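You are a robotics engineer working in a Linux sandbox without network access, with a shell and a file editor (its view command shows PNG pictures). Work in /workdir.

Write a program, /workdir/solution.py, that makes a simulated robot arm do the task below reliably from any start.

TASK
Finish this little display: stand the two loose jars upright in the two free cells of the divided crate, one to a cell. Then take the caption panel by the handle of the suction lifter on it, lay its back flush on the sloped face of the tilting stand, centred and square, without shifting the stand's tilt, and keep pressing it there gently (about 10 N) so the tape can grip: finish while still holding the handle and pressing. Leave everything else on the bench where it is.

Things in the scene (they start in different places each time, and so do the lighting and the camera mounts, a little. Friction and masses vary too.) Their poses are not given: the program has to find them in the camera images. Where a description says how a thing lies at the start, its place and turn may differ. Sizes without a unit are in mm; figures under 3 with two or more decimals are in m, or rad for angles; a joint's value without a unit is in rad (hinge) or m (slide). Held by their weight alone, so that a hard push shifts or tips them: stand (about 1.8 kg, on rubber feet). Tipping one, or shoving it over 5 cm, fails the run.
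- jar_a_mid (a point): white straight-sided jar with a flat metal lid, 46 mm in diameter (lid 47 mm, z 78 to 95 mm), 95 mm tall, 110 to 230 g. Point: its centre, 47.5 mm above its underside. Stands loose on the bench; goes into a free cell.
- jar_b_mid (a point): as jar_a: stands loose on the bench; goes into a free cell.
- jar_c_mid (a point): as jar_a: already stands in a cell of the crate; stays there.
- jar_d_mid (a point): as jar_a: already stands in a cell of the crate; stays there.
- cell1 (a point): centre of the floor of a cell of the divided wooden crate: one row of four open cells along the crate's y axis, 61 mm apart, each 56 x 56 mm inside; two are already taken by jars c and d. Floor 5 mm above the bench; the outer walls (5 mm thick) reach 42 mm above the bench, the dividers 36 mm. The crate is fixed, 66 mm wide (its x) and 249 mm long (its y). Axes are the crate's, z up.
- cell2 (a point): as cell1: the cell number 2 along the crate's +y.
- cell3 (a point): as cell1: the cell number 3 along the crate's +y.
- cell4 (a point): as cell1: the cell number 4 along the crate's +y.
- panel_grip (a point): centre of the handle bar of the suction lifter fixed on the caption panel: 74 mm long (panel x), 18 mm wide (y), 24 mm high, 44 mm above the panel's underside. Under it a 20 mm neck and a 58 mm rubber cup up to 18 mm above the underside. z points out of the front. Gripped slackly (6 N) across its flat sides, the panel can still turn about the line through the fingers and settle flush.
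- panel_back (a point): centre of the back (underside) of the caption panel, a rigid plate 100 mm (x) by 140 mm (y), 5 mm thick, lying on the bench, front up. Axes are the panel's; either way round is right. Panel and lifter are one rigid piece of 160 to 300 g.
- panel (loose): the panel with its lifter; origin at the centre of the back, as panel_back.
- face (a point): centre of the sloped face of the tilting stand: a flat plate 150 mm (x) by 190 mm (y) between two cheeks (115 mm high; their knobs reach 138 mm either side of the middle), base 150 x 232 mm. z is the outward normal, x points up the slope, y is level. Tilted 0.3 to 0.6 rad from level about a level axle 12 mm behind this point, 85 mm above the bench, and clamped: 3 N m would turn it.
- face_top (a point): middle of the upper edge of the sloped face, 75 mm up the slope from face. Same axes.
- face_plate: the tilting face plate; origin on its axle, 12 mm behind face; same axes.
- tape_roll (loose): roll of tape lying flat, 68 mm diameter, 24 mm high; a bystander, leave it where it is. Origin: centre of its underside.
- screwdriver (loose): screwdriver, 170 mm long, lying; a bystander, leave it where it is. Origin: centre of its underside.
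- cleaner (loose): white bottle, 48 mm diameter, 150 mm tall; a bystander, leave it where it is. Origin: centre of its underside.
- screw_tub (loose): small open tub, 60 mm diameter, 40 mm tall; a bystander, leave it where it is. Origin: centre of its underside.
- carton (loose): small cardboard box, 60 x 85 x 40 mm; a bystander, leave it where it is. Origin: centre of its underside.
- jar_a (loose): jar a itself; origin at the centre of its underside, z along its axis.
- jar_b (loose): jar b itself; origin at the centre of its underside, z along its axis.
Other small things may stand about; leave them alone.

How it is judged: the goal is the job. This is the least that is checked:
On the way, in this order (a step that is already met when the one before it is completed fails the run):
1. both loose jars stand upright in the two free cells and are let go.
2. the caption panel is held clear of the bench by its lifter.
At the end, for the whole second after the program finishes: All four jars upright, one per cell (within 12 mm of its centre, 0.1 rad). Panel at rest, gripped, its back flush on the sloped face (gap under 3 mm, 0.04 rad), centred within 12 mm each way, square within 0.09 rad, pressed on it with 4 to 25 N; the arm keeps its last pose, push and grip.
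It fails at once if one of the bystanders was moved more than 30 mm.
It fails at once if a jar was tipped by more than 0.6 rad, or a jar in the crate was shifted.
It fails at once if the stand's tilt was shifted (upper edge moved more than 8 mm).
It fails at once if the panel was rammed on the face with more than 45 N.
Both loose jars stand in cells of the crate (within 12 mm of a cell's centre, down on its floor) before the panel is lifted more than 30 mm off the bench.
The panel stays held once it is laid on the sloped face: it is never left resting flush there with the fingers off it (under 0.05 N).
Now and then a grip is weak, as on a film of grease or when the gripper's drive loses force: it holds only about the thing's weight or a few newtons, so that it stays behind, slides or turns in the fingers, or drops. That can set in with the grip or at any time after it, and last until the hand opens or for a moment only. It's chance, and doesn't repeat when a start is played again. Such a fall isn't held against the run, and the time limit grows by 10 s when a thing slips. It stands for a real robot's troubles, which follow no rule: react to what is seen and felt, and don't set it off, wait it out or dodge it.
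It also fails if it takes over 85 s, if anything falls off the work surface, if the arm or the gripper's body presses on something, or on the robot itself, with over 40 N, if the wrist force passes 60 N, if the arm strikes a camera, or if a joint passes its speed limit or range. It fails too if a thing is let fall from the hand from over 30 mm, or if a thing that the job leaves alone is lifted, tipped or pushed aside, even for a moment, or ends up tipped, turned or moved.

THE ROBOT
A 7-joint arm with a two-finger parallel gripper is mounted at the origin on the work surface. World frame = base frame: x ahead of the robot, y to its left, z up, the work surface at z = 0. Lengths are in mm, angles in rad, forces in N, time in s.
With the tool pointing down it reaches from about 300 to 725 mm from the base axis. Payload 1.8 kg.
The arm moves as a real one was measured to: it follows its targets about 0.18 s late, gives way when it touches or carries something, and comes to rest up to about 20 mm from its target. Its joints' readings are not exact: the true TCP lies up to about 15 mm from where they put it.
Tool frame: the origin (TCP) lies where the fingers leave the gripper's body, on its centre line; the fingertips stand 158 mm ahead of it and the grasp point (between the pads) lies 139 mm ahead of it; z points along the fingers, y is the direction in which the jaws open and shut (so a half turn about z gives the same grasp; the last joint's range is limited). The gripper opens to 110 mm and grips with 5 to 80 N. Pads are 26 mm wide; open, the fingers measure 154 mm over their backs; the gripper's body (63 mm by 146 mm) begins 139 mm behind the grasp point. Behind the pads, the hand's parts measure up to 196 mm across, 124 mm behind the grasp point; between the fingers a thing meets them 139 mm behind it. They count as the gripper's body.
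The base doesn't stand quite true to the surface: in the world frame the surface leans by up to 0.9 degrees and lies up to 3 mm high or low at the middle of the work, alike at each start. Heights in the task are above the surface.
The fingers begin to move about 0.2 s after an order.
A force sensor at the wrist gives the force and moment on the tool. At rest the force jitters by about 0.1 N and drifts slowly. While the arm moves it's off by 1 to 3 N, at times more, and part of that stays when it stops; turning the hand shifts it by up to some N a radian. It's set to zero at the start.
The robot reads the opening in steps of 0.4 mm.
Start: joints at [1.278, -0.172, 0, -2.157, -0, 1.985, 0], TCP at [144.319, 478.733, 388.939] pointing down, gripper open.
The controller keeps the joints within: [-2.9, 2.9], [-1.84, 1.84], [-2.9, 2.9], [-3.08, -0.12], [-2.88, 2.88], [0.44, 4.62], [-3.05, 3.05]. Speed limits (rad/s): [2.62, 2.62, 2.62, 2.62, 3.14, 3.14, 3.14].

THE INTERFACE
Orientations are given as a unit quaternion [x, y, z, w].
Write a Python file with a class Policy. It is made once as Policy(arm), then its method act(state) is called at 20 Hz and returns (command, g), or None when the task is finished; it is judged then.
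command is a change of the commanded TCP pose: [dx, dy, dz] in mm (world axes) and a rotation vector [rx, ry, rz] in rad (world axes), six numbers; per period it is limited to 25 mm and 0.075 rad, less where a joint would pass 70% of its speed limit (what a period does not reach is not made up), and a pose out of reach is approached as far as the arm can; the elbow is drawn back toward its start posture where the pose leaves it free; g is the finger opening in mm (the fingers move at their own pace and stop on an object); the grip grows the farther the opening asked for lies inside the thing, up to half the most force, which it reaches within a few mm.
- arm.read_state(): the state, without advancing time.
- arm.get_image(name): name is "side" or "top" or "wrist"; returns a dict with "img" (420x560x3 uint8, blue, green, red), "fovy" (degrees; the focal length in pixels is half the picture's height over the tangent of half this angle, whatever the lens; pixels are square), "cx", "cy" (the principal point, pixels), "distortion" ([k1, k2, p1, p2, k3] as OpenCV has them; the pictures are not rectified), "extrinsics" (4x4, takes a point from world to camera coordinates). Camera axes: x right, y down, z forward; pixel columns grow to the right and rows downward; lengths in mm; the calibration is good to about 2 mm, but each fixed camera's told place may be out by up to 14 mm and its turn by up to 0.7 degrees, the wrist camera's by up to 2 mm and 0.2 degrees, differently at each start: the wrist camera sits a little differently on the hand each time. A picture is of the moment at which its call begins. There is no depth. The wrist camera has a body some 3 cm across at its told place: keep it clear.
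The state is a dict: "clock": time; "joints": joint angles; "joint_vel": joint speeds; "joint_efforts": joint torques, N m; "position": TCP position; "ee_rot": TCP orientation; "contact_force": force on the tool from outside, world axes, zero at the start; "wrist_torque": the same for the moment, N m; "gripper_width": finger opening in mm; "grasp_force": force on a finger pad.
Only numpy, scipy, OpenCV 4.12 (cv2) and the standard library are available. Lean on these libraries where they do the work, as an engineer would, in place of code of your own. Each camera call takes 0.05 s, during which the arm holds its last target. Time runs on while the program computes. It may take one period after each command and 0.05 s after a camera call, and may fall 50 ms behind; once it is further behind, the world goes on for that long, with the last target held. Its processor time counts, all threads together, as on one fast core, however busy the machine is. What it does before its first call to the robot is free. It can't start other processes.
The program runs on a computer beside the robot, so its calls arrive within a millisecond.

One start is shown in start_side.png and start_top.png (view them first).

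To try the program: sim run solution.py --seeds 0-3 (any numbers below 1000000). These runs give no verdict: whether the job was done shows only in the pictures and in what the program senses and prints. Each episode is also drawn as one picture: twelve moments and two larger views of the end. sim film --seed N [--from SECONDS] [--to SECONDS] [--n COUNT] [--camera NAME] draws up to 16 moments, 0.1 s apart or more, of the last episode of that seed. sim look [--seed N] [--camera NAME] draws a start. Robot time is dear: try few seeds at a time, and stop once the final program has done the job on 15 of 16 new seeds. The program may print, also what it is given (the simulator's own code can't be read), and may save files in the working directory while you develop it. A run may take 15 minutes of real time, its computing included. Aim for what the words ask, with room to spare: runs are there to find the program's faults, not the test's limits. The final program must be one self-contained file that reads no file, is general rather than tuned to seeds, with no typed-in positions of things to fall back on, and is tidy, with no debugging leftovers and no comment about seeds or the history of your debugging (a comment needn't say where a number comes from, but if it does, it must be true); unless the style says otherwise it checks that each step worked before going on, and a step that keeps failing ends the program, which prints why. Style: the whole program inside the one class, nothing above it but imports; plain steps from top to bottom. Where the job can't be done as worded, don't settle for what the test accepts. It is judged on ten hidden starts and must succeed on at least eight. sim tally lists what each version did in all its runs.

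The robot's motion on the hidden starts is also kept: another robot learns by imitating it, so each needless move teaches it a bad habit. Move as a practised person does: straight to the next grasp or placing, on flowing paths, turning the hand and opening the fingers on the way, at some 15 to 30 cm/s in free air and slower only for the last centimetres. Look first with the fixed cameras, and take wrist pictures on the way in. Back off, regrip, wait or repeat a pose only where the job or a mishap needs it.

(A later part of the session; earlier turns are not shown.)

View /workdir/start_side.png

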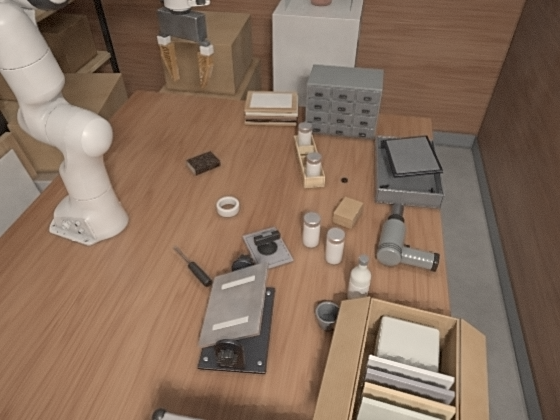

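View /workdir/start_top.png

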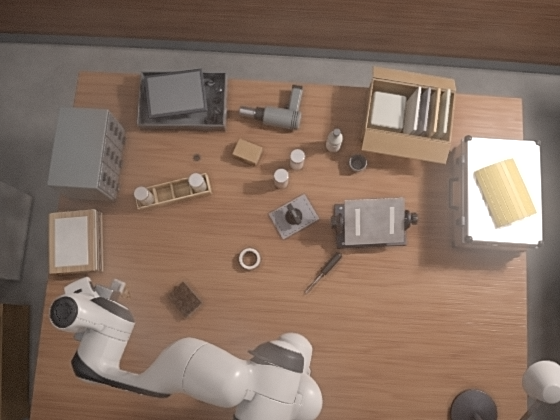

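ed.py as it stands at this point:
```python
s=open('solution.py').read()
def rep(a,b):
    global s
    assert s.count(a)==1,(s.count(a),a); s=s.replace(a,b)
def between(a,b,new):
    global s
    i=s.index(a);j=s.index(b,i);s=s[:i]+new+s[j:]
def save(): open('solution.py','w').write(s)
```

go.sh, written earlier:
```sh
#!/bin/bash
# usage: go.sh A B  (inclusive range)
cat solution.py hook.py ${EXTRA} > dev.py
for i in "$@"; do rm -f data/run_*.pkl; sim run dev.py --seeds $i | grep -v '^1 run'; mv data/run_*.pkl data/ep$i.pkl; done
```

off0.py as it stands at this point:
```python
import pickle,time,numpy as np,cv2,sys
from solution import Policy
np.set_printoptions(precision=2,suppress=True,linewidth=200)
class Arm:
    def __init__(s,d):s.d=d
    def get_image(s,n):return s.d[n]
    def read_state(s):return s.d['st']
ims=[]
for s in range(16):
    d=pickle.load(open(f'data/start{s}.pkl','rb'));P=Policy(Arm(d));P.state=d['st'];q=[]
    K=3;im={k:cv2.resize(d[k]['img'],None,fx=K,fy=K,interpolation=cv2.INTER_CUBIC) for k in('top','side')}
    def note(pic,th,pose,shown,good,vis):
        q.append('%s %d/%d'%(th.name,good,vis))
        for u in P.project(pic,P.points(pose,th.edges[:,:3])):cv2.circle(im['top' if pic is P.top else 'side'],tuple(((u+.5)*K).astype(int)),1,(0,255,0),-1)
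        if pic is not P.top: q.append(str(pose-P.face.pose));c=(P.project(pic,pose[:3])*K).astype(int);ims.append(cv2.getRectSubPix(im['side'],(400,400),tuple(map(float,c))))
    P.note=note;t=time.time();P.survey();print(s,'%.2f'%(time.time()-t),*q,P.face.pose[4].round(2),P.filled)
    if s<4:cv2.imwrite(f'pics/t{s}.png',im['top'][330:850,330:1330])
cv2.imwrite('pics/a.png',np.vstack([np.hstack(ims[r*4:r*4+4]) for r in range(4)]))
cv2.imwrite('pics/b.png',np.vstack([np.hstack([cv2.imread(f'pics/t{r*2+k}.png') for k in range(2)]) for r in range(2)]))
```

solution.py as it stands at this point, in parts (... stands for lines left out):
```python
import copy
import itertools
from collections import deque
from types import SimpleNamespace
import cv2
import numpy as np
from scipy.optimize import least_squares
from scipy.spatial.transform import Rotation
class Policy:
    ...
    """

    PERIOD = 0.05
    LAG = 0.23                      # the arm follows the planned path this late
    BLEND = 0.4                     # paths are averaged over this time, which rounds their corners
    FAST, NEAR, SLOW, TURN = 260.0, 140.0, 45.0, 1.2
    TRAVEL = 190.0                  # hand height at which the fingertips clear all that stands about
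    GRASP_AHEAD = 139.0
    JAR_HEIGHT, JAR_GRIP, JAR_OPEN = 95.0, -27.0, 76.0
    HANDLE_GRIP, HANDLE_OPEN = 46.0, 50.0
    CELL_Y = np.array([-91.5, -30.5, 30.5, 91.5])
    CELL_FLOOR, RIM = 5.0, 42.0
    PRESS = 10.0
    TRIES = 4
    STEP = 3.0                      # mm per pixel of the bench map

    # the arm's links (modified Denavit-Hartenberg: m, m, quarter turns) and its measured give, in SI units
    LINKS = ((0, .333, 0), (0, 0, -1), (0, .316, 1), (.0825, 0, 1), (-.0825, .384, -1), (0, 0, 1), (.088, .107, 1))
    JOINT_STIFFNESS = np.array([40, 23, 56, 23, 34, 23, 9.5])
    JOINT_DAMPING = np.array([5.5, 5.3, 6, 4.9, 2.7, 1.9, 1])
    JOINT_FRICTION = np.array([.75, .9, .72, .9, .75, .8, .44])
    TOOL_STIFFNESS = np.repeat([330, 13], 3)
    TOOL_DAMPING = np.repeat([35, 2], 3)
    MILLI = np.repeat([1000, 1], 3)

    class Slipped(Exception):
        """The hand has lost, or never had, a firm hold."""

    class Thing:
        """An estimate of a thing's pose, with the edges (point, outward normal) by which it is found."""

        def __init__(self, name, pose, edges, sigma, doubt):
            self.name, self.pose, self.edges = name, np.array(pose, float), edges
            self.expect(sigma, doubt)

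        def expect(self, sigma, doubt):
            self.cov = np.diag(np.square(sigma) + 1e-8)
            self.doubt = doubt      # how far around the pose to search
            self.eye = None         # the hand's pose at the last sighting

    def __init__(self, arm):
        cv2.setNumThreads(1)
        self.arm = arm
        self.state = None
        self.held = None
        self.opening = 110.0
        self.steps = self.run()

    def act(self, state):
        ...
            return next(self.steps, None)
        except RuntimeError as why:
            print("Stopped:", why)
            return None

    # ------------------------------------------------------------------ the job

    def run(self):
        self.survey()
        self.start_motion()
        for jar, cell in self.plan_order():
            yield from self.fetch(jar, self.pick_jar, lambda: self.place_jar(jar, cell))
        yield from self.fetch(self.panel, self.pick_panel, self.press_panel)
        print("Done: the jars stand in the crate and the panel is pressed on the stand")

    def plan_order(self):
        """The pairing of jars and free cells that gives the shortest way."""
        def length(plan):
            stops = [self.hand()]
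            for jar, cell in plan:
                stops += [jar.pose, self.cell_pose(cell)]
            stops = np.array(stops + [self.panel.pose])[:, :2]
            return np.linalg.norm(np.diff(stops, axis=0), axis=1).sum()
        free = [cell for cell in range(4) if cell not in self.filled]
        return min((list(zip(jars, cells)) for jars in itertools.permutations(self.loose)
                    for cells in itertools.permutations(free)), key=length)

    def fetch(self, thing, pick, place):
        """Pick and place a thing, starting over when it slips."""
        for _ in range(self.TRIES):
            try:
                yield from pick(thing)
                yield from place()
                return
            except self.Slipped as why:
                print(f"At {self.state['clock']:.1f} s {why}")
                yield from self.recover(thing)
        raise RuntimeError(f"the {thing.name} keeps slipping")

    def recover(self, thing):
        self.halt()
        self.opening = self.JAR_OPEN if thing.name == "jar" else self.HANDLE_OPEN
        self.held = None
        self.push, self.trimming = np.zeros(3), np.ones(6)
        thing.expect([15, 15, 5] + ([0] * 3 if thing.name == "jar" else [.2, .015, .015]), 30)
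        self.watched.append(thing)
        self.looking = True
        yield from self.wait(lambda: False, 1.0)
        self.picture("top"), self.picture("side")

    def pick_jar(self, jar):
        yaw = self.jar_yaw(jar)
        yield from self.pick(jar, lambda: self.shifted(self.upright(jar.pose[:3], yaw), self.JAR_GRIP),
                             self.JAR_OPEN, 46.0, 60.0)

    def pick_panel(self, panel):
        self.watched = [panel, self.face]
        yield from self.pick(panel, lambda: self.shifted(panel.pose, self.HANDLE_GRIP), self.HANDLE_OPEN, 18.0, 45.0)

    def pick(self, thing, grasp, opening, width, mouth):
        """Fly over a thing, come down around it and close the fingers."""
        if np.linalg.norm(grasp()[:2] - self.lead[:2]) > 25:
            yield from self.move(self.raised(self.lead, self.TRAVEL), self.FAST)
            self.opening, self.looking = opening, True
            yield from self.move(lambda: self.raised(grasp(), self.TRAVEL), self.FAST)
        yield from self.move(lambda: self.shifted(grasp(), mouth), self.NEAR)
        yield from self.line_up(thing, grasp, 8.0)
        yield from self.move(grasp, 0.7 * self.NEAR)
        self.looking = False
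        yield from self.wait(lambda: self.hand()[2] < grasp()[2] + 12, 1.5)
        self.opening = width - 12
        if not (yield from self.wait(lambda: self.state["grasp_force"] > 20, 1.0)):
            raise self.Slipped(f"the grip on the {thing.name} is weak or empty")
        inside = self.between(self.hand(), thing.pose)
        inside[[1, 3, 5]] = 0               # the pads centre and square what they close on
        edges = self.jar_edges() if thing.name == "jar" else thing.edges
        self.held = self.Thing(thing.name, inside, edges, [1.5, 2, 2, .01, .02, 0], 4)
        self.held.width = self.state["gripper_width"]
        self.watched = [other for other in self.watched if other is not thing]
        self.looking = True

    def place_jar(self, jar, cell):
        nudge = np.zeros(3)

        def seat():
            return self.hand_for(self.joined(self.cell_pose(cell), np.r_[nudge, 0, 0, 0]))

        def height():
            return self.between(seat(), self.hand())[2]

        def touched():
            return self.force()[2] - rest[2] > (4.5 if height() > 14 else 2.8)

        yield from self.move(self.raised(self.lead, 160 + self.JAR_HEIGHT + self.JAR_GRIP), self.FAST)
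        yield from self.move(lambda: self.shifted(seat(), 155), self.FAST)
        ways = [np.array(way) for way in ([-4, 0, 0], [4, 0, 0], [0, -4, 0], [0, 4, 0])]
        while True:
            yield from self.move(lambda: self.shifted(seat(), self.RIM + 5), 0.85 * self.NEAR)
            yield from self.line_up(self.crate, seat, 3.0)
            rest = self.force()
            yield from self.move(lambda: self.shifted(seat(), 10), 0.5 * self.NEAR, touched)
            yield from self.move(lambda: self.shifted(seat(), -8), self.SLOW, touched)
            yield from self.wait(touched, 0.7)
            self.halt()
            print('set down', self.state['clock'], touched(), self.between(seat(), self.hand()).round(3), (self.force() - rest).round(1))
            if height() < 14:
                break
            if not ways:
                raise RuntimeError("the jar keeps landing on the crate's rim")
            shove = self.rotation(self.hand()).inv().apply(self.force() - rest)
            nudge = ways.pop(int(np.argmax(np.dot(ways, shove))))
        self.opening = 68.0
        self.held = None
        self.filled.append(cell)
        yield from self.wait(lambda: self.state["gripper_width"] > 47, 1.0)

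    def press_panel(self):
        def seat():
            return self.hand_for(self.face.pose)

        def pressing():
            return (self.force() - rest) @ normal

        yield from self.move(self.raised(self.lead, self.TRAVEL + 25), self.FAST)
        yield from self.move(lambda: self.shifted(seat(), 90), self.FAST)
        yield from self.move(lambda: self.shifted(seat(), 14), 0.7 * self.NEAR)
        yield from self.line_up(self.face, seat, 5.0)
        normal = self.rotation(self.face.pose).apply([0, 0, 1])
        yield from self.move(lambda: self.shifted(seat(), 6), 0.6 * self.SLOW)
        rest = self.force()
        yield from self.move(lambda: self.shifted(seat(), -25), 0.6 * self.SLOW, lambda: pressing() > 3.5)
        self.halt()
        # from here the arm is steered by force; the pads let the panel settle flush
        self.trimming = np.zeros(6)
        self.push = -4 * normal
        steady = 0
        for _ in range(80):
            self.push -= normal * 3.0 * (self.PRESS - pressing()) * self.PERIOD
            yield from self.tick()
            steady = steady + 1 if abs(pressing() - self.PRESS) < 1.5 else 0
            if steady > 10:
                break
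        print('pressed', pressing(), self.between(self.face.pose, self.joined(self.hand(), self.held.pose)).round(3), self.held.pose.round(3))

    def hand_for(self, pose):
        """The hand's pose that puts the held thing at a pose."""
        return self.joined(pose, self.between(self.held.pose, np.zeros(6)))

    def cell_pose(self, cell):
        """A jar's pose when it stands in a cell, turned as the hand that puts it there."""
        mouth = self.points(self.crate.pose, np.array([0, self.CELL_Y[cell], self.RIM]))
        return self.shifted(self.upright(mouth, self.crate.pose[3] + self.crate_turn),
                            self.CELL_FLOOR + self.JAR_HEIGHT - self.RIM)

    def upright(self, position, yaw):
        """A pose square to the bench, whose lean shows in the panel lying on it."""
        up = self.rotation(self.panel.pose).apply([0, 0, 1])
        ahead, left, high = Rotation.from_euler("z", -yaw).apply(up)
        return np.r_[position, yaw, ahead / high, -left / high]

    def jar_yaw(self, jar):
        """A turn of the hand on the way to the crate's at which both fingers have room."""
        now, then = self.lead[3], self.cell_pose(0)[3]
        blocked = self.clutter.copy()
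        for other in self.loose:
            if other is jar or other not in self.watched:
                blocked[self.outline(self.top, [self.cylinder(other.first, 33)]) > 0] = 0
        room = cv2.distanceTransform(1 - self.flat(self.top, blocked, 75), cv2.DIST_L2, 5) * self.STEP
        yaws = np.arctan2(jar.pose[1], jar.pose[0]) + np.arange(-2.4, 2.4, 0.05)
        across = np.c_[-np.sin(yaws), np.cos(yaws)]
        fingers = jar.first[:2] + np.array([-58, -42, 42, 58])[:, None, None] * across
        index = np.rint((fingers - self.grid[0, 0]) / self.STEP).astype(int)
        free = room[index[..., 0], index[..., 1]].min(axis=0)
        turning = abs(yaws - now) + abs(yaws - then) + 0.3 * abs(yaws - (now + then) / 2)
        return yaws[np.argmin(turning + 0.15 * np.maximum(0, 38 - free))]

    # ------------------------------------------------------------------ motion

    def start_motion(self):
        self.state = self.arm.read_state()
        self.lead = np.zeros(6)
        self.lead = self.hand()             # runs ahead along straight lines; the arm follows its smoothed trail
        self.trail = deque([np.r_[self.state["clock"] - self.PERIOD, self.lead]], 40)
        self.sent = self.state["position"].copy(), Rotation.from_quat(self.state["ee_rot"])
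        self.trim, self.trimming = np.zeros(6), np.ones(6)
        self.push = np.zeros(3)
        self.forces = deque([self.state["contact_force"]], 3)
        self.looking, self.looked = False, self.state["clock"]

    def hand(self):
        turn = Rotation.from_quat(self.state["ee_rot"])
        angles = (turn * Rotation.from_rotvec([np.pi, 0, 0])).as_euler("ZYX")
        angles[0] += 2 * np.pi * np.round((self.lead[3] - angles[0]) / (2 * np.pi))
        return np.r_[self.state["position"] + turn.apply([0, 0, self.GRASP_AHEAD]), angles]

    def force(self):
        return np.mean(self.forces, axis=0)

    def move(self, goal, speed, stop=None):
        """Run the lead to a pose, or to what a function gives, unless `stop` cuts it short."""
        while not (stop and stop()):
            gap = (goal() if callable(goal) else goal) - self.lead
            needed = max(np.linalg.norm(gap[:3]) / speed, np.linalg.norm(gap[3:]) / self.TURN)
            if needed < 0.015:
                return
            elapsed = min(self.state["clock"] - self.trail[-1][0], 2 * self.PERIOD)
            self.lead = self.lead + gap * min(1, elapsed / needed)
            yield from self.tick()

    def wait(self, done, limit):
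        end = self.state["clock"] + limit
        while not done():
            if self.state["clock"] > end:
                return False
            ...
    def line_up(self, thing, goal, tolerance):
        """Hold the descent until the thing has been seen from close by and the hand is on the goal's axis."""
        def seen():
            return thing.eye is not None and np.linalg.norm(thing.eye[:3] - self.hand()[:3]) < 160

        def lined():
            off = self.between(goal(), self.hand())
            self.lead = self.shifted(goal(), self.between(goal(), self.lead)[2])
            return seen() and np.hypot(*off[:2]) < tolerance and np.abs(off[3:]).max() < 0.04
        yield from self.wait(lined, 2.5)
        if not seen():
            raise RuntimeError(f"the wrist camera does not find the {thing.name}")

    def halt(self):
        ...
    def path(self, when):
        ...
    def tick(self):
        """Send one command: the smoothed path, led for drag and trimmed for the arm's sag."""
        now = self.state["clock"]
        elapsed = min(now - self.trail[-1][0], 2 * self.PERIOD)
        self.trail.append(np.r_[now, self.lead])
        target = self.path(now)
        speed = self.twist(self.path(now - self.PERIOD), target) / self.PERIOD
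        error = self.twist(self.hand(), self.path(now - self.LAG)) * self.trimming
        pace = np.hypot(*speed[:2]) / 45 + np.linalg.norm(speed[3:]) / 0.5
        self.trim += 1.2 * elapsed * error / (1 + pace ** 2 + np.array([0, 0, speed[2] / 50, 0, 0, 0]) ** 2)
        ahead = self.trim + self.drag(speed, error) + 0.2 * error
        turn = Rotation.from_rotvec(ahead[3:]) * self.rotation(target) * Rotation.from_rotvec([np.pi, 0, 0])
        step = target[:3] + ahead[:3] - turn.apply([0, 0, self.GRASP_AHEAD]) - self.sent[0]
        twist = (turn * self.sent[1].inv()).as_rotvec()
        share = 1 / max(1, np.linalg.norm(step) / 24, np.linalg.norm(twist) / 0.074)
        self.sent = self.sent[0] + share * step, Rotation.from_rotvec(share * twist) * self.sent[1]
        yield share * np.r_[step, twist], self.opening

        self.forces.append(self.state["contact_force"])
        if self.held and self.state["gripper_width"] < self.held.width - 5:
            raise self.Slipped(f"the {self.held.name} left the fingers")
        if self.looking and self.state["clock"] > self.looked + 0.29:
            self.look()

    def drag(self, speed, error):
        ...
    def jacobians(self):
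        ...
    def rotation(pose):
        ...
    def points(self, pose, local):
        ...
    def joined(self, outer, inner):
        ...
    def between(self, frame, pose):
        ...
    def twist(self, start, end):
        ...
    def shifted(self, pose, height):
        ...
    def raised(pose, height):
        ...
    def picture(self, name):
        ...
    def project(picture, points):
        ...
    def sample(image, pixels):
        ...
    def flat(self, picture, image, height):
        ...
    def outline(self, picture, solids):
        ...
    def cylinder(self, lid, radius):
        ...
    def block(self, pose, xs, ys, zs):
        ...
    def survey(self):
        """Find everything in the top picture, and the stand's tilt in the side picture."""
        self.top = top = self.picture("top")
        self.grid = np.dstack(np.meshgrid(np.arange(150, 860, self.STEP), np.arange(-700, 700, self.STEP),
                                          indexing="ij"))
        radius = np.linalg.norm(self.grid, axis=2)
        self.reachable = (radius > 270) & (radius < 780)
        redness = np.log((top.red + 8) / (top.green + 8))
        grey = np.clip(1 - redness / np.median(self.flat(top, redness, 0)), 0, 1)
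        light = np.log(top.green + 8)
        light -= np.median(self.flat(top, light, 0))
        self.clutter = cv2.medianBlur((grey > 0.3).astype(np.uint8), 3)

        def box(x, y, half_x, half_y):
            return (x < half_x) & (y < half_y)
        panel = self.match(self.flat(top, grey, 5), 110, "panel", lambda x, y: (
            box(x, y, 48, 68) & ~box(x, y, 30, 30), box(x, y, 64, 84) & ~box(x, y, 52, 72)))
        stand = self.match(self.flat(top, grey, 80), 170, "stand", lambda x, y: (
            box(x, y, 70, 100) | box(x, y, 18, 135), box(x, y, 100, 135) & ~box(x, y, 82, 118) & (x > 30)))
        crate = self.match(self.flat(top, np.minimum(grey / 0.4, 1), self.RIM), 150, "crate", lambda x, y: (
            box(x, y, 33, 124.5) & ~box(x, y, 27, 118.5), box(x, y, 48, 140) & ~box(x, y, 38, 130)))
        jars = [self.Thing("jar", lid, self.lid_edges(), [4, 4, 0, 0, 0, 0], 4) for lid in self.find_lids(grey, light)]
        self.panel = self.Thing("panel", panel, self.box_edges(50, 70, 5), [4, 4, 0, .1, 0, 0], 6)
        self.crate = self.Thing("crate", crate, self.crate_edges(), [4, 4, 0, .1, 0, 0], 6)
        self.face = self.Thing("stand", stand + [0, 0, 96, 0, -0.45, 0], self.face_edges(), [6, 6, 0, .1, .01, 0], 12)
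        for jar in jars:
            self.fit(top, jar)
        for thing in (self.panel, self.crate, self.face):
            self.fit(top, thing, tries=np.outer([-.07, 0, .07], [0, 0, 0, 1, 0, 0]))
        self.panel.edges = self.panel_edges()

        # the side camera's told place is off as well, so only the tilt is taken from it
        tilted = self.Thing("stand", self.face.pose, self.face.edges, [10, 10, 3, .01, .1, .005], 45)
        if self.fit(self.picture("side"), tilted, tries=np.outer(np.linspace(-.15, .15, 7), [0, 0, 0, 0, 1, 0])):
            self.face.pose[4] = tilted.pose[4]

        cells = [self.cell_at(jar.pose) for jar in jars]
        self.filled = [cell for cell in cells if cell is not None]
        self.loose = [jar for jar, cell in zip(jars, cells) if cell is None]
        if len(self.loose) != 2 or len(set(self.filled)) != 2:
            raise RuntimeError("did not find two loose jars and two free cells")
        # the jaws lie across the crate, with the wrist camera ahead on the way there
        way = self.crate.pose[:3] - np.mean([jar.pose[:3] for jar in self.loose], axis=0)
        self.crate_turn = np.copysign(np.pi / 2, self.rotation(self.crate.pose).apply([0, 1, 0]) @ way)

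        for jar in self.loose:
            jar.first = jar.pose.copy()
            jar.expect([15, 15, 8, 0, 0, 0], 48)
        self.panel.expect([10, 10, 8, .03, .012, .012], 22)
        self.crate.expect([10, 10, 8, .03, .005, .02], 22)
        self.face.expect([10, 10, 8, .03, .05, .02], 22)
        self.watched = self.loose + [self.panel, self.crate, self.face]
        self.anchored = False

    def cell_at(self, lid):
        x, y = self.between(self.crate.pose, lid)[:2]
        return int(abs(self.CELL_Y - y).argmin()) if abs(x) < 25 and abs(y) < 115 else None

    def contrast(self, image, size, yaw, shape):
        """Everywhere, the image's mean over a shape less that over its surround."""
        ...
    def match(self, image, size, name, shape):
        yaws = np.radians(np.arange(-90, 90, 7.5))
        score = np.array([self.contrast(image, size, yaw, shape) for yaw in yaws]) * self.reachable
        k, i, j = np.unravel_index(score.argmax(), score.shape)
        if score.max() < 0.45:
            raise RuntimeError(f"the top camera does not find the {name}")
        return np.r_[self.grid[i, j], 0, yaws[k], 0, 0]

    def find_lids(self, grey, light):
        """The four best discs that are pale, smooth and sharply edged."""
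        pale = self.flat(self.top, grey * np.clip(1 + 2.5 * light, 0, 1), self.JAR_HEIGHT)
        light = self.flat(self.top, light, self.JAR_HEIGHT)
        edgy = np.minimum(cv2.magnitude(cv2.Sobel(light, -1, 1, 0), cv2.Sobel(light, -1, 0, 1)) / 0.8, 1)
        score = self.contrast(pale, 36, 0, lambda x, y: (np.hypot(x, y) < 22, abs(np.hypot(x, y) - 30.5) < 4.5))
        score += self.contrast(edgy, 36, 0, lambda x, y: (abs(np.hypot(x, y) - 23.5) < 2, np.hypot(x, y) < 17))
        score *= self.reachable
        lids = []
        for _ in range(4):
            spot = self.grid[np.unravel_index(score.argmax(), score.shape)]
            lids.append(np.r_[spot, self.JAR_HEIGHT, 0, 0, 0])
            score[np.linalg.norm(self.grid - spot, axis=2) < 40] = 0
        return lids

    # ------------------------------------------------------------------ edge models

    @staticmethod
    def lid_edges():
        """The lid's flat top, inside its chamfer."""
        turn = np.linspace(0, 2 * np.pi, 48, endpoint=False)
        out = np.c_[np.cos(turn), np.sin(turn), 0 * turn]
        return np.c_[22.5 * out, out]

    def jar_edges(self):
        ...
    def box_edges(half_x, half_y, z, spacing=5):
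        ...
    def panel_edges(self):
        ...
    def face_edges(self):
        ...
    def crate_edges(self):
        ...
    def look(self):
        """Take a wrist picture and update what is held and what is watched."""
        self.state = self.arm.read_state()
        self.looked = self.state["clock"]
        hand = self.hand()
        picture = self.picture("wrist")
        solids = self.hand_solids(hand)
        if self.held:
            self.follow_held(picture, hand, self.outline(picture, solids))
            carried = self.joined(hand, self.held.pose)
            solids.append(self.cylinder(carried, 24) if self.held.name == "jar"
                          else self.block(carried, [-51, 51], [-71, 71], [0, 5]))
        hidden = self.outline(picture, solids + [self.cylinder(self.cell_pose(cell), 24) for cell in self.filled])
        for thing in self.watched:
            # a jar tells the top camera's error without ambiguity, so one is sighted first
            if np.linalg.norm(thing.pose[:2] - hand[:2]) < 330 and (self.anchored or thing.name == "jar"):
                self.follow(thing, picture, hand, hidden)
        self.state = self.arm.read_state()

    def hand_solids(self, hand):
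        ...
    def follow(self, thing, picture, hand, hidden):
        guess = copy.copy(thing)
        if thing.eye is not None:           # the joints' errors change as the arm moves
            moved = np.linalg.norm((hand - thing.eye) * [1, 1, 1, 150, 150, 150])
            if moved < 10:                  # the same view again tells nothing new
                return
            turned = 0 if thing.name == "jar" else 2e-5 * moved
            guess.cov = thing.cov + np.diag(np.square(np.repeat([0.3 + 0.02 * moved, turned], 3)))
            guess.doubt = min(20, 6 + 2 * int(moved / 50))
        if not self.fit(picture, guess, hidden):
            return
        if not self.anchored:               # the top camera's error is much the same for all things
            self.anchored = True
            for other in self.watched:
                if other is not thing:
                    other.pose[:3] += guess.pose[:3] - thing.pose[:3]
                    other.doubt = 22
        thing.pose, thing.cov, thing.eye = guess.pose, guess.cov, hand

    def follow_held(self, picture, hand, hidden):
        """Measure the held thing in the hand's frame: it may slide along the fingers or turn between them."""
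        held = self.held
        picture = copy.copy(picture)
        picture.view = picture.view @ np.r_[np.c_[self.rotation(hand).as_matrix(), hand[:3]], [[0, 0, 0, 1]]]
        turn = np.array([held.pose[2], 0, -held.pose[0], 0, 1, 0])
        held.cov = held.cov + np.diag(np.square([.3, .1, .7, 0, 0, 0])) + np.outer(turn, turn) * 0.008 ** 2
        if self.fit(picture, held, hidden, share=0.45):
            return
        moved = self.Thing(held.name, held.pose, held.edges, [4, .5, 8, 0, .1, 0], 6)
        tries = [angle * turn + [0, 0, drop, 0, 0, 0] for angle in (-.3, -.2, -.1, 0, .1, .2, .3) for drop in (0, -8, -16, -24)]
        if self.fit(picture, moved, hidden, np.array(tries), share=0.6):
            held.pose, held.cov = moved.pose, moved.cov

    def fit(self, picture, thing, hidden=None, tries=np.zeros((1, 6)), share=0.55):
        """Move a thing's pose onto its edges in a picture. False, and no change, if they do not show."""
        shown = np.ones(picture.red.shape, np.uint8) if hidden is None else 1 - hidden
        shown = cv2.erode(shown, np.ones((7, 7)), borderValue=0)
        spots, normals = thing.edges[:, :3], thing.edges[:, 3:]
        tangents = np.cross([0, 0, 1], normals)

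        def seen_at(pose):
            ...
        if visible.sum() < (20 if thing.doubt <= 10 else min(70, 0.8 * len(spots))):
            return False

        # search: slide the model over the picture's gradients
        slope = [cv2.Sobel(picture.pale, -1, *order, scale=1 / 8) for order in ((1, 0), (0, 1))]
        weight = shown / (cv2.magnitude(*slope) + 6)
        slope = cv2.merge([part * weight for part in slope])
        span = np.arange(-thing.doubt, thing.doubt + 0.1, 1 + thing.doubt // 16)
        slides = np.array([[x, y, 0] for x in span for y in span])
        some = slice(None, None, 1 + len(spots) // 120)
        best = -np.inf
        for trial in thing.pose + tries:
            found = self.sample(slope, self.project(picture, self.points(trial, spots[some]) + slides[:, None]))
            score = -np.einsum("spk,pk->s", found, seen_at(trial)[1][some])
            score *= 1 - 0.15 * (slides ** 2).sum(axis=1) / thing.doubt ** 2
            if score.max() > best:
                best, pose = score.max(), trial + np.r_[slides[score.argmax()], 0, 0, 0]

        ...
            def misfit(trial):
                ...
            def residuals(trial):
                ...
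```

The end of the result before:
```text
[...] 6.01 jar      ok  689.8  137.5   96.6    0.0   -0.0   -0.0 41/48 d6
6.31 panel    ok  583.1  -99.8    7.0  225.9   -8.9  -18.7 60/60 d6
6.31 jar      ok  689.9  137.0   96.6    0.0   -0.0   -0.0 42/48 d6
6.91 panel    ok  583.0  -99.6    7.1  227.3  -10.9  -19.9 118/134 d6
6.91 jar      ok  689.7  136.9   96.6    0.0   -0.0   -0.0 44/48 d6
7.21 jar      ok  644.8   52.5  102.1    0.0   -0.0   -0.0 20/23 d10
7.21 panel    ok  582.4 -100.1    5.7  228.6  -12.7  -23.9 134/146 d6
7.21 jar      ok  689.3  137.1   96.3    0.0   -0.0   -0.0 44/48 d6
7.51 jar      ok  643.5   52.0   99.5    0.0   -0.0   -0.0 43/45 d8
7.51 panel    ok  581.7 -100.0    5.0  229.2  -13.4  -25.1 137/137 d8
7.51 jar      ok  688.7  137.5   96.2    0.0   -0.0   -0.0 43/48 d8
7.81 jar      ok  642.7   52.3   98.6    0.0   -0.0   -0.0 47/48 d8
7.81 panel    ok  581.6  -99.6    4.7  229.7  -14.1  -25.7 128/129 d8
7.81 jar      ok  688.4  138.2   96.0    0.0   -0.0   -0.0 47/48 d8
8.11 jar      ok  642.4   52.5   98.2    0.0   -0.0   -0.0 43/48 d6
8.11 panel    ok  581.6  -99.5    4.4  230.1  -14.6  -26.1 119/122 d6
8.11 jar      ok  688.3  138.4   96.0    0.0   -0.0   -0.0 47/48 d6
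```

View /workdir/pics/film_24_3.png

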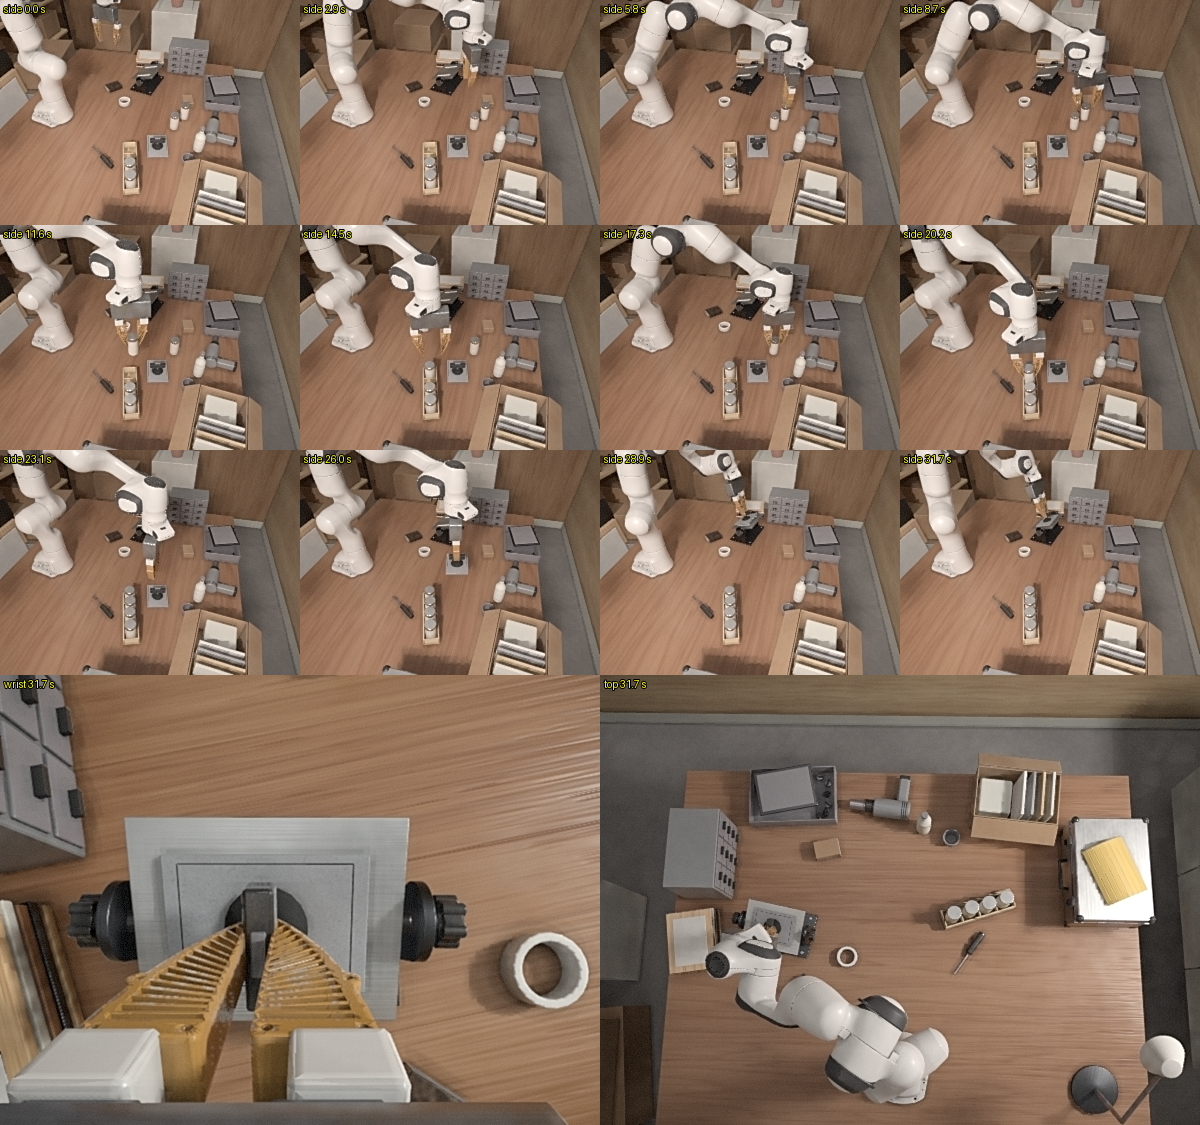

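```bash
cd /workdir; python3 - <<'E'
from ed import *
rep('''    class Slipped(Exception):
        """The hand has lost, or never had, a firm hold."""
''','''    class Mishap(Exception):
        """A thing has slipped or is not where it was expected; the step is tried again."""
''')
rep('''        def expect(self, sigma, doubt):
            self.cov = np.diag(np.square(sigma) + 1e-8)
            self.doubt = doubt      # how far around the pose to search
''','''        def expect(self, sigma, doubt, tries=np.zeros((1, 6))):
            self.cov = np.diag(np.square(sigma) + 1e-8)
            self.doubt = doubt      # how far around the pose to search
            self.tries = tries      # other changes of pose to search from
''')
rep("""        def __init__(self, name, pose, edges, sigma, doubt):
            self.name, self.pose, self.edges = name, np.array(pose, float), edges
            self.expect(sigma, doubt)""","""        def __init__(self, name, pose, edges, *expected):
            self.name, self.pose, self.edges = name, np.array(pose, float), edges
            self.expect(*expected)""")
rep("    TRIES = 4\n","    TRIES = 4\n    YAW, PITCH = np.eye(6)[3:5]\n")
between("    def run(self):","    def hand_for",'''    def run(self):
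        self.survey()
        self.start_motion()
        while self.loose:
            yield from self.persist(self.shelve_jar)
        yield from self.persist(self.mount_panel)
        print("Done: the jars stand in the crate and the panel is pressed on the stand")

    def persist(self, step):
        for _ in range(self.TRIES):
            try:
                yield from step()
                return
            except self.Mishap as why:
                print(f"At {self.state['clock']:.1f} s {why}")
                yield from self.recover()
        raise RuntimeError(f"the {self.target.name} could not be placed in {self.TRIES} tries")

    def shelve_jar(self):
        if not self.loose:                  # it fell into a free cell
            return
        jar, cell = self.plan_order()[0]
        yaw = self.lead[3] if self.is_over(jar) else self.jar_yaw(jar)
        yield from self.pick(jar, lambda: self.shifted(self.upright(jar.pose[:3], yaw), self.JAR_GRIP),
                             self.JAR_OPEN, 46.0, 60.0)
        yield from self.place_jar(cell)
        self.loose.remove(jar)
        self.filled.append(cell)

    def mount_panel(self):
        panel = self.panel
        self.watched = [panel, self.face]
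        yield from self.pick(panel, lambda: self.shifted(panel.pose, self.HANDLE_GRIP), self.HANDLE_OPEN, 18.0, 45.0)
        yield from self.press_panel()

    def plan_order(self):
        """The pairing of jars and free cells that gives the shortest way."""
        def length(plan):
            stops = [self.hand()]
            for jar, cell in plan:
                stops += [jar.pose, self.cell_pose(cell)]
            stops = np.array(stops + [self.panel.pose])[:, :2]
            return np.linalg.norm(np.diff(stops, axis=0), axis=1).sum()
        free = [cell for cell in range(4) if cell not in self.filled]
        return min((list(zip(jars, cells)) for jars in itertools.permutations(self.loose)
                    for cells in itertools.permutations(free)), key=length)

    def pick(self, thing, grasp, opening, width, mouth):
        """Fly over a thing, come down to `mouth` above the grasp, then around it, and close the fingers."""
        self.target = thing
        if not self.is_over(thing):
            yield from self.move(self.raised(self.lead, self.TRAVEL), self.FAST)
            self.opening, self.looking = opening, True
            yield from self.move(lambda: self.raised(grasp(), self.TRAVEL), self.FAST)
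        if self.lead[2] > grasp()[2] + mouth:
            yield from self.move(lambda: self.shifted(grasp(), mouth), self.NEAR)
        yield from self.line_up(thing, grasp, 8.0)
        yield from self.move(grasp, 0.7 * self.NEAR)
        self.looking = False
        yield from self.wait(lambda: self.hand()[2] < grasp()[2] + 12, 1.5)
        self.opening = width - 12
        if not (yield from self.wait(lambda: self.state["grasp_force"] > self.FIRM, 1.0)):
            raise self.Mishap(f"the grip on the {thing.name} is weak or empty")
        inside = self.between(self.hand(), thing.pose)
        inside[[1, 3, 5]] = 0               # the pads centre and square what they close on
        edges = self.jar_edges() if thing.name == "jar" else thing.edges
        self.held = self.Thing(thing.name, inside, edges, [1.5, 2, 2, .01, .02, 0], 4)
        self.held.width, self.held.taken = self.state["gripper_width"], self.lead.copy()
        self.watched.remove(thing)
        self.looking = True

    def place_jar(self, cell):
        """Carry the jar over the cell, lower it until it is felt on the floor, and let go."""
        def seat():
            return self.hand_for(self.joined(self.cell_pose(cell), np.r_[nudge, 0, 0, 0]))

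        def inside():
            return self.between(seat(), self.hand())[2] < 14

        def touched():
            return self.force()[2] - rest[2] > (2.8 if inside() else 4.5)

        nudge, nudges = [0, 0, 0], [[-4, 0, 0], [4, 0, 0], [0, -4, 0], [0, 4, 0]]
        yield from self.move(self.raised(self.lead, self.CARRY), self.FAST)
        yield from self.move(lambda: self.shifted(seat(), 155), self.FAST)
        while True:
            yield from self.move(lambda: self.shifted(seat(), self.RIM + 5), 0.85 * self.NEAR)
            yield from self.line_up(self.crate, seat, 3.0)
            rest = self.force()
            yield from self.move(lambda: self.shifted(seat(), 10), 0.5 * self.NEAR, touched)
            yield from self.move(lambda: self.shifted(seat(), -8), self.SLOW, touched)
            yield from self.wait(touched, 0.6)
            self.halt()
            self.look()
            print('set down', self.state['clock'], touched(), self.between(seat(), self.hand()).round(3), (self.force() - rest).round(1), self.held.pose.round(3))
            if inside():
                break
            if not nudges:
                raise RuntimeError("the jar keeps landing on the crate's rim")
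            print(f"At {self.state['clock']:.1f} s the jar landed on the crate's rim")
            shove = self.rotation(self.hand()).inv().apply(self.force() - rest)
            nudge = nudges.pop(int(np.argmax(np.dot(nudges, shove))))
            yield from self.move(lambda: self.shifted(seat(), self.RIM + 5), self.NEAR)
            yield from self.wait(lambda: self.between(seat(), self.hand())[2] > self.RIM, 1.0)
        self.opening, self.held = 68.0, None
        if not (yield from self.wait(lambda: self.state["gripper_width"] > 47, 1.5)):
            raise RuntimeError("the fingers do not open")

    def press_panel(self):
        """Carry the panel over the face, lay it on and press."""
        def seat():
            return self.hand_for(self.face.pose)

        def pressing():
            return (self.force() - rest) @ normal

        yield from self.move(self.raised(self.lead, self.TRAVEL + 25), self.FAST)
        yield from self.move(lambda: self.shifted(seat(), 90), self.FAST)
        for _ in range(self.TRIES):
            yield from self.move(lambda: self.shifted(seat(), 14), 0.7 * self.NEAR)
            yield from self.line_up(self.face, seat, 5.0)
            normal = self.rotation(self.face.pose).apply([0, 0, 1])
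            yield from self.move(lambda: self.shifted(seat(), 6), 0.6 * self.SLOW)
            rest = self.force()
            yield from self.move(lambda: self.shifted(seat(), -25), 0.6 * self.SLOW, lambda: pressing() > 3.5)
            self.halt()

            # from here the arm is steered by force, and the pads let the panel settle flush
            self.trimming, self.push = 0, -4 * normal
            steady, end = 0, self.state["clock"] + 4
            while steady < 10 and self.state["clock"] < end:
                self.push -= normal * 3.0 * (self.PRESS - pressing()) * self.PERIOD
                self.push /= max(1, np.linalg.norm(self.push) / 30)
                yield from self.tick()
                steady = steady + 1 if abs(pressing() - self.PRESS) < 1.5 else 0
            off = self.between(self.face.pose, self.joined(self.hand(), self.held.pose))
            print('pressed', pressing(), off.round(3), self.held.pose.round(3))
            if steady and np.all(abs(off) < [9, 9, 8, .06, .07, .07]):
                return
            print(f"At {self.state['clock']:.1f} s the panel does not lie right on the face")
            self.trimming, self.push = 1, np.zeros(3)
            yield from self.move(self.shifted(self.lead, 25), self.SLOW)
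        raise RuntimeError("the panel does not seat on the face")

    def check_grip(self):
        held = self.held
        if self.state["gripper_width"] < held.width - 5:
            raise self.Mishap(f"the {held.name} left the fingers")
        if self.state["grasp_force"] < self.FIRM and np.linalg.norm(self.hand()[:3] - held.taken[:3]) < 15:
            raise self.Mishap(f"the grip on the {held.name} went weak")

    def recover(self):
        """Put back what is weakly held, open the hand, and find the thing again."""
        thing, held = self.target, self.held
        self.held, self.looking = None, False
        self.trimming, self.push = 1, np.zeros(3)
        dropped = held and self.state["gripper_width"] < held.width - 5
        if held and not dropped:
            yield from self.move(held.taken, 2 * self.FAST)
            yield from self.wait(self.at_rest, 1.5)
        elif dropped and np.linalg.norm(self.hand()[:2] - held.taken[:2]) > 10:
            thing.pose = self.landing(held)
        self.opening = self.JAR_OPEN if thing.name == "jar" else self.HANDLE_OPEN
        yield from self.wait(lambda: self.state["gripper_width"] > self.opening - 8, 1.0)

        if thing.name == "jar":
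            thing.expect([30, 30, 5, 0, 0, 0], 60)
        else:
            thing.expect([30, 30, 5, .2, .03, .03], 45, np.outer(np.linspace(-.3, .3, 7), self.YAW))
        self.watched = [thing] + [other for other in self.watched if other is not thing]
        self.look()
        self.looking = True
        if thing.eye is None:               # stand off a little, so that the fingers do not hide it
            spot = self.joined(self.upright(thing.pose[:3], self.lead[3]), np.array([-45., 0, 0, 0, 0, 0]))
            yield from self.move(self.raised(self.lead, self.CARRY), self.FAST)
            yield from self.move(self.raised(spot, self.CARRY), self.FAST, lambda: thing.eye is not None)
            yield from self.wait(lambda: thing.eye is not None, 1.0)
        if thing.eye is None:               # clear the top camera's view and look at the whole bench again
            self.looking = False
            yield from self.move(self.home, self.FAST)
            yield from self.wait(self.at_rest, 1.5)
            self.survey()
        elif thing.name == "jar" and self.cell_at(thing.pose) is not None:
            self.filled.append(self.cell_at(thing.pose))
            self.loose.remove(thing)
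            self.watched.remove(thing)

    def landing(self, held):
        """Where a thing that has just left the hand should come down."""
        now = self.state["clock"]
        pose = self.joined(self.hand(), held.pose)
        pose[:2] += (self.path(now - self.LAG + 0.05) - self.path(now - self.LAG))[:2]
        if held.name == "jar":
            return np.r_[pose[:2], self.target.pose[2:]]
        if np.linalg.norm(pose[:2] - self.face.pose[:2]) < 70:
            return self.joined(self.face.pose, self.between(self.face.pose, pose) * [1, 1, 0, 1, 0, 0])
        return self.upright(np.r_[pose[:2], self.crate.pose[2]], pose[3])

    def is_over(self, thing):
        return np.linalg.norm(thing.pose[:2] - self.lead[:2]) < 20

''')
rep("    GRASP_AHEAD = 139.0\n","    CARRY = 228.0                   # and at which a held jar does\n    GRASP_AHEAD = 139.0\n")
rep("    PRESS = 10.0\n","    PRESS, FIRM = 10.0, 25.0        # N on the face; N on a pad for a sound grip\n")
between("        blocked = self.clutter.copy()","        room =","""        blocked = self.clutter.copy()
        for lid in self.lids:
            blocked[self.outline(self.top, [self.cylinder(lid, 33)]) > 0] = 0
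        others = [self.cylinder(other.pose - self.top_error, 25) for other in self.loose if other is not jar]
        blocked |= self.outline(self.top, others)
""")
rep("""        fingers = jar.first[:2] + np""","""        fingers = (jar.pose - self.top_error)[:2] + np""")
rep("        free = room[index[..., 0], index[..., 1]].min(axis=0)","        free = room.flat[np.ravel_multi_index(index.T, room.shape, mode=\"clip\")].min(axis=1)")
rep("        self.trim, self.trimming = np.zeros(6), np.ones(6)","        self.home = self.lead.copy()\n        self.trim, self.trimming = np.zeros(6), 1")
rep("""            raise RuntimeError(f"the wrist camera does not find the {thing.name}")
""","""            raise (RuntimeError if self.held else self.Mishap)(f"the wrist camera does not find the {thing.name}")

    def at_rest(self):
        return np.linalg.norm((self.path(self.state["clock"] - self.LAG) - self.lead)[:3]) < 2
""")
rep("""        if self.held and self.state["gripper_width"] < self.held.width - 5:
            raise self.Slipped(f"the {self.held.name} left the fingers")
""","""        if self.held:
            self.check_grip()
""")
between("        jars = [self.Thing(","    def cell_at",'''        panel[3] -= np.pi * np.round((panel[3] - stand[3]) / np.pi)
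        yaws = np.outer([-.07, 0, .07], self.YAW)
        self.panel = self.Thing("panel", panel, self.box_edges(50, 70, 5), [4, 4, 0, .1, 0, 0], 6, yaws)
        self.crate = self.Thing("crate", crate, self.crate_edges(), [4, 4, 0, .1, 0, 0], 6, yaws)
        self.face = self.Thing("stand", stand + [0, 0, 96, 0, -0.45, 0], self.face_edges(),
                               [6, 6, 0, .1, .01, 0], 12, yaws)
        for thing in (self.panel, self.crate, self.face):
            self.fit(top, thing)
        self.panel.edges = self.panel_edges()

        # the side camera's told place is off as well, so only the tilt is taken from it
        tilted = self.Thing("stand", self.face.pose, self.face.edges, [10, 10, 3, .01, .1, .005], 45,
                            np.outer(np.linspace(-.15, .15, 7), self.PITCH))
        if self.fit(self.picture("side"), tilted):
            self.face.pose[4] = tilted.pose[4]

        self.lids, self.filled = self.find_jars(grey, light)
        self.loose = [self.Thing("jar", lid, self.lid_edges(), [15, 15, 8, 0, 0, 0], 48) for lid in self.lids]
        # the jaws lie across the crate, with the wrist camera ahead on the way there
        way = self.crate.pose[:3] - np.mean([thing.pose[:3] for thing in self.loose + [self.panel]], axis=0)
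        self.crate_turn = np.copysign(np.pi / 2, self.rotation(self.crate.pose).apply([0, 1, 0]) @ way)

        self.panel.expect([10, 10, 8, .03, .012, .012], 22)
        self.crate.expect([10, 10, 8, .03, .005, .02], 22)
        self.face.expect([10, 10, 8, .03, .05, .02], 22)
        self.watched = self.loose + [self.panel, self.crate, self.face]
        for thing in self.watched:
            thing.pose += self.top_error

''')
rep("        self.held = None\n        self.opening = 110.0\n","        self.held = None\n        self.opening = 110.0\n        self.top_error = np.zeros(6)        # of the top camera, known once the wrist camera has seen a jar\n")
rep("        return int(abs(self.CELL_Y - y).argmin()) if abs(x) < 25 and abs(y) < 115 else None","        return int(abs(self.CELL_Y - y).argmin()) if abs(x) < 33 and abs(y) < 124 else None")
rep('''    def find_lids(self, grey, light):
        """The four best discs that are pale, smooth and sharply edged."""''','''    def find_jars(self, grey, light):
        """The lids on the bench and the taken cells. A lid is a pale, smooth, sharply edged disc."""''')
between("        score *= self.reachable\n        lids = []","    # ------------------------------------------------------------------ edge models",'''        score *= self.reachable

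        def near(spot, distance):
            return np.linalg.norm(self.grid - spot[:2], axis=2) < distance
        cells = self.points(self.crate.pose, np.outer(self.CELL_Y, [0, 1, 0]))
        taken = np.array([score[near(cell, 12)].max() for cell in cells])
        for cell in cells:
            score[near(cell, 45)] = 0
        lids = []
        while len(lids) < 2 and score.max() > 1.2:
            lids.append(np.r_[self.grid[np.unravel_index(score.argmax(), score.shape)], self.JAR_HEIGHT, 0, 0, 0])
            score[near(lids[-1], 40)] = 0
        filled = np.argsort(taken)[len(lids):]
        if taken[filled].min() < 0.9:
            raise RuntimeError("the top camera does not find four upright jars")
        return lids, filled.tolist()

''')
rep("""        hidden = self.outline(picture, solids + [self.cylinder(self.cell_pose(cell), 24) for cell in self.filled])
        for thing in self.watched:
            # a jar tells the top camera's error without ambiguity, so one is sighted first
            if np.linalg.norm(thing.pose[:2] - hand[:2]) < 330 and (self.anchored or thing.name == "jar"):
                self.follow(thing, picture, hand, hidden)
""","""        solids += [self.cylinder(self.cell_pose(cell), 24) for cell in self.filled]
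        for thing in self.watched:
            # a jar tells the top camera's error without ambiguity, so one is sighted first
            if np.linalg.norm(thing.pose[:2] - hand[:2]) < 330 and (self.top_error.any() or thing.name == "jar"):
                jars = [self.cylinder(jar.pose, 24) for jar in self.loose
                        if jar is not thing and jar in self.watched and jar.eye is not None]
                self.follow(thing, picture, hand, self.outline(picture, solids + jars))
""")
between("        if not self.anchored:","        thing.pose, thing.cov, thing.eye","""        if not self.top_error.any():        # it is much the same for all things
            self.top_error[:3] = guess.pose[:3] - thing.pose[:3]
            for other in self.watched:
                other.pose, other.doubt = other.pose + self.top_error, 22
""")
rep("            guess.doubt = min(20, 6 + 2 * int(moved / 50))\n","            guess.doubt, guess.tries = min(20, 6 + 2 * int(moved / 50)), np.zeros((1, 6))\n")
between("        moved = self.Thing(held.name","            held.pose, held.cov","""        tries = [angle * turn + [0, 0, slide, 0, 0, 0]
                 for angle in np.linspace(-.3, .3, 7) for slide in range(-24, 17, 8)]
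        moved = self.Thing(held.name, held.pose, held.edges, [4, .5, 8, 0, .1, 0], 4, np.array(tries))
        if self.fit(picture, moved, hidden, share=0.6):
""")
rep("hidden=None, tries=np.zeros((1, 6)), share","hidden=None, share")
rep("thing.pose + tries:","thing.pose + thing.tries:")
rep("1 + thing.doubt // 16)\n        slides = np.array([[x, y, 0] for x in span for y in span])","min(3, 1 + thing.doubt // 16))\n        slides = self.rotation(thing.pose).apply(list(itertools.product(span, span, [0])))")
save()
E
cat > drop.py <<'E'

Base2 = Policy
class Policy(Base2):
    done = ()
    def act(s, st):
        r = super().act(st)
        if r is not None and s.held:
            far = np.linalg.norm(s.hand()[:2]-s.held.taken[:2])
            key = s.held.name+str(len(s.loose))
            if key not in s.done and far > {'jar2':110,'jar1':60,'panel0':45}[key]:
                s.done += (key,); s.until = st['clock']+.3; s.w = s.held.width+4; print('induced', key, st['clock'], s.hand().round())
        if r is not None and st['clock'] < getattr(s,'until',0): r = (r[0], s.w)
        return r
E
python3 - <<'E'
import pickle,time,numpy as np
from solution import Policy
class Arm:
    def __init__(s,d):s.d=d
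    def get_image(s,n):return s.d[n]
    def read_state(s):return s.d['st']
for s in range(16):
    d=pickle.load(open(f'data/start{s}.pkl','rb'));P=Policy(Arm(d));P.state=d['st'];t=time.time();P.survey();P.start_motion();j,c=P.plan_order()[0]
    print(s,'%.2f'%(time.time()-t),P.filled,[l[:2] for l in P.lids],P.face.pose[4].round(2),P.jar_yaw(j).round(2),P.cell_pose(0)[3].round(2))
E
EXTRA=drop.py ./go.sh 7 8 9
```

```text
0 0.45 [1, 2] [array([591., 209.]), array([ 612., -142.])] -0.58 0.42 1.54
1 0.44 [2, 0] [array([528.,  11.]), array([597., 104.])] -0.44 0.12 -1.02
2 0.43 [0, 3] [array([540., -25.]), array([ 576., -160.])] -0.48 1.38 1.53
3 0.43 [1, 0] [array([636.,  47.]), array([681., 137.])] -0.28 0.3 -1.25
4 0.43 [2, 3] [array([645., 122.]), array([693.,  23.])] -0.45 0.88 1.34
5 0.44 [0, 1] [array([591., -79.]), array([582., 128.])] -0.46 -0.38 -1.66
6 0.44 [2, 0] [array([ 690., -148.]), array([672., -22.])] -0.33 0.54 1.44
7 0.43 [1, 0] [array([ 642., -187.]), array([537., 182.])] -0.45 -0.32 -1.94
8 0.43 [2, 0] [array([ 504., -145.]), array([546.,  44.])] -0.44 1.52 1.65
9 0.43 [2, 0] [array([720.,  92.]), array([690.,  23.])] -0.5 0.73 -1.4
10 0.46 [2, 3] [array([ 660., -136.]), array([645.,  98.])] -0.59 1.45 1.21
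11 0.44 [2, 3] [array([609., 191.]), array([684., -91.])] -0.44 1.9 1.02
12 0.43 [1, 0] [array([ 636., -136.]), array([624., 155.])] -0.59 -0.31 -1.86
13 0.42 [2, 0] [array([594.,  71.]), array([567., -91.])] -0.46 -0.23 -1.71
14 0.43 [1, 0] [array([696.,  41.]), array([579., -58.])] -0.54 -0.04 -1.34
15 0.42 [2, 3] [array([684., -58.]), array([687., 206.])] -0.56 1.24 1.25
seed 7: ran (14.83 s, 0.88 s of it while the program computed)
  peaks (forces smoothed over 0.04 s; joint_speed as a share of its limit): {'wrist_N': 3.35, 'joint_speed': 0.22}
  printed:
    At 4.6 s the grip on the jar went weak
    induced jar2 7.5583 [521.  65. 228.  -1.  -0.  -0.]
    At 8.2 s the jar left the fingers
    Stopped: the top camera does not find four upright jars
seed 7 drawn, picture: /workdir/pics/film_28_7.png
seed 8: ran (13.41 s, 0.86 s of it while the program computed)
  peaks (forces smoothed over 0.04 s; joint_speed as a share of its limit): {'wrist_N': 3.37, 'joint_speed': 0.29}
  printed:
    induced jar2 6.5583 [507. -21. 223.   2.   0.  -0.]
    At 7.2 s the jar left the fingers
    Stopped: the top camera does not find four upright jars
seed 8 drawn, picture: /workdir/pics/film_29_8.png
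seed 9: ran (14.14 s, 0.89 s of it while the program computed)
  peaks (forces smoothed over 0.04 s; joint_speed as a share of its limit): {'wrist_N': 3.75, 'joint_speed': 0.32}
  printed:
    induced jar2 6.35 [672. -38. 225.   0.  -0.  -0.]
    At 7.0 s the jar left the fingers
    Stopped: the top camera does not find four upright jars
seed 9 drawn, picture: /workdir/pics/film_30_9.png
```

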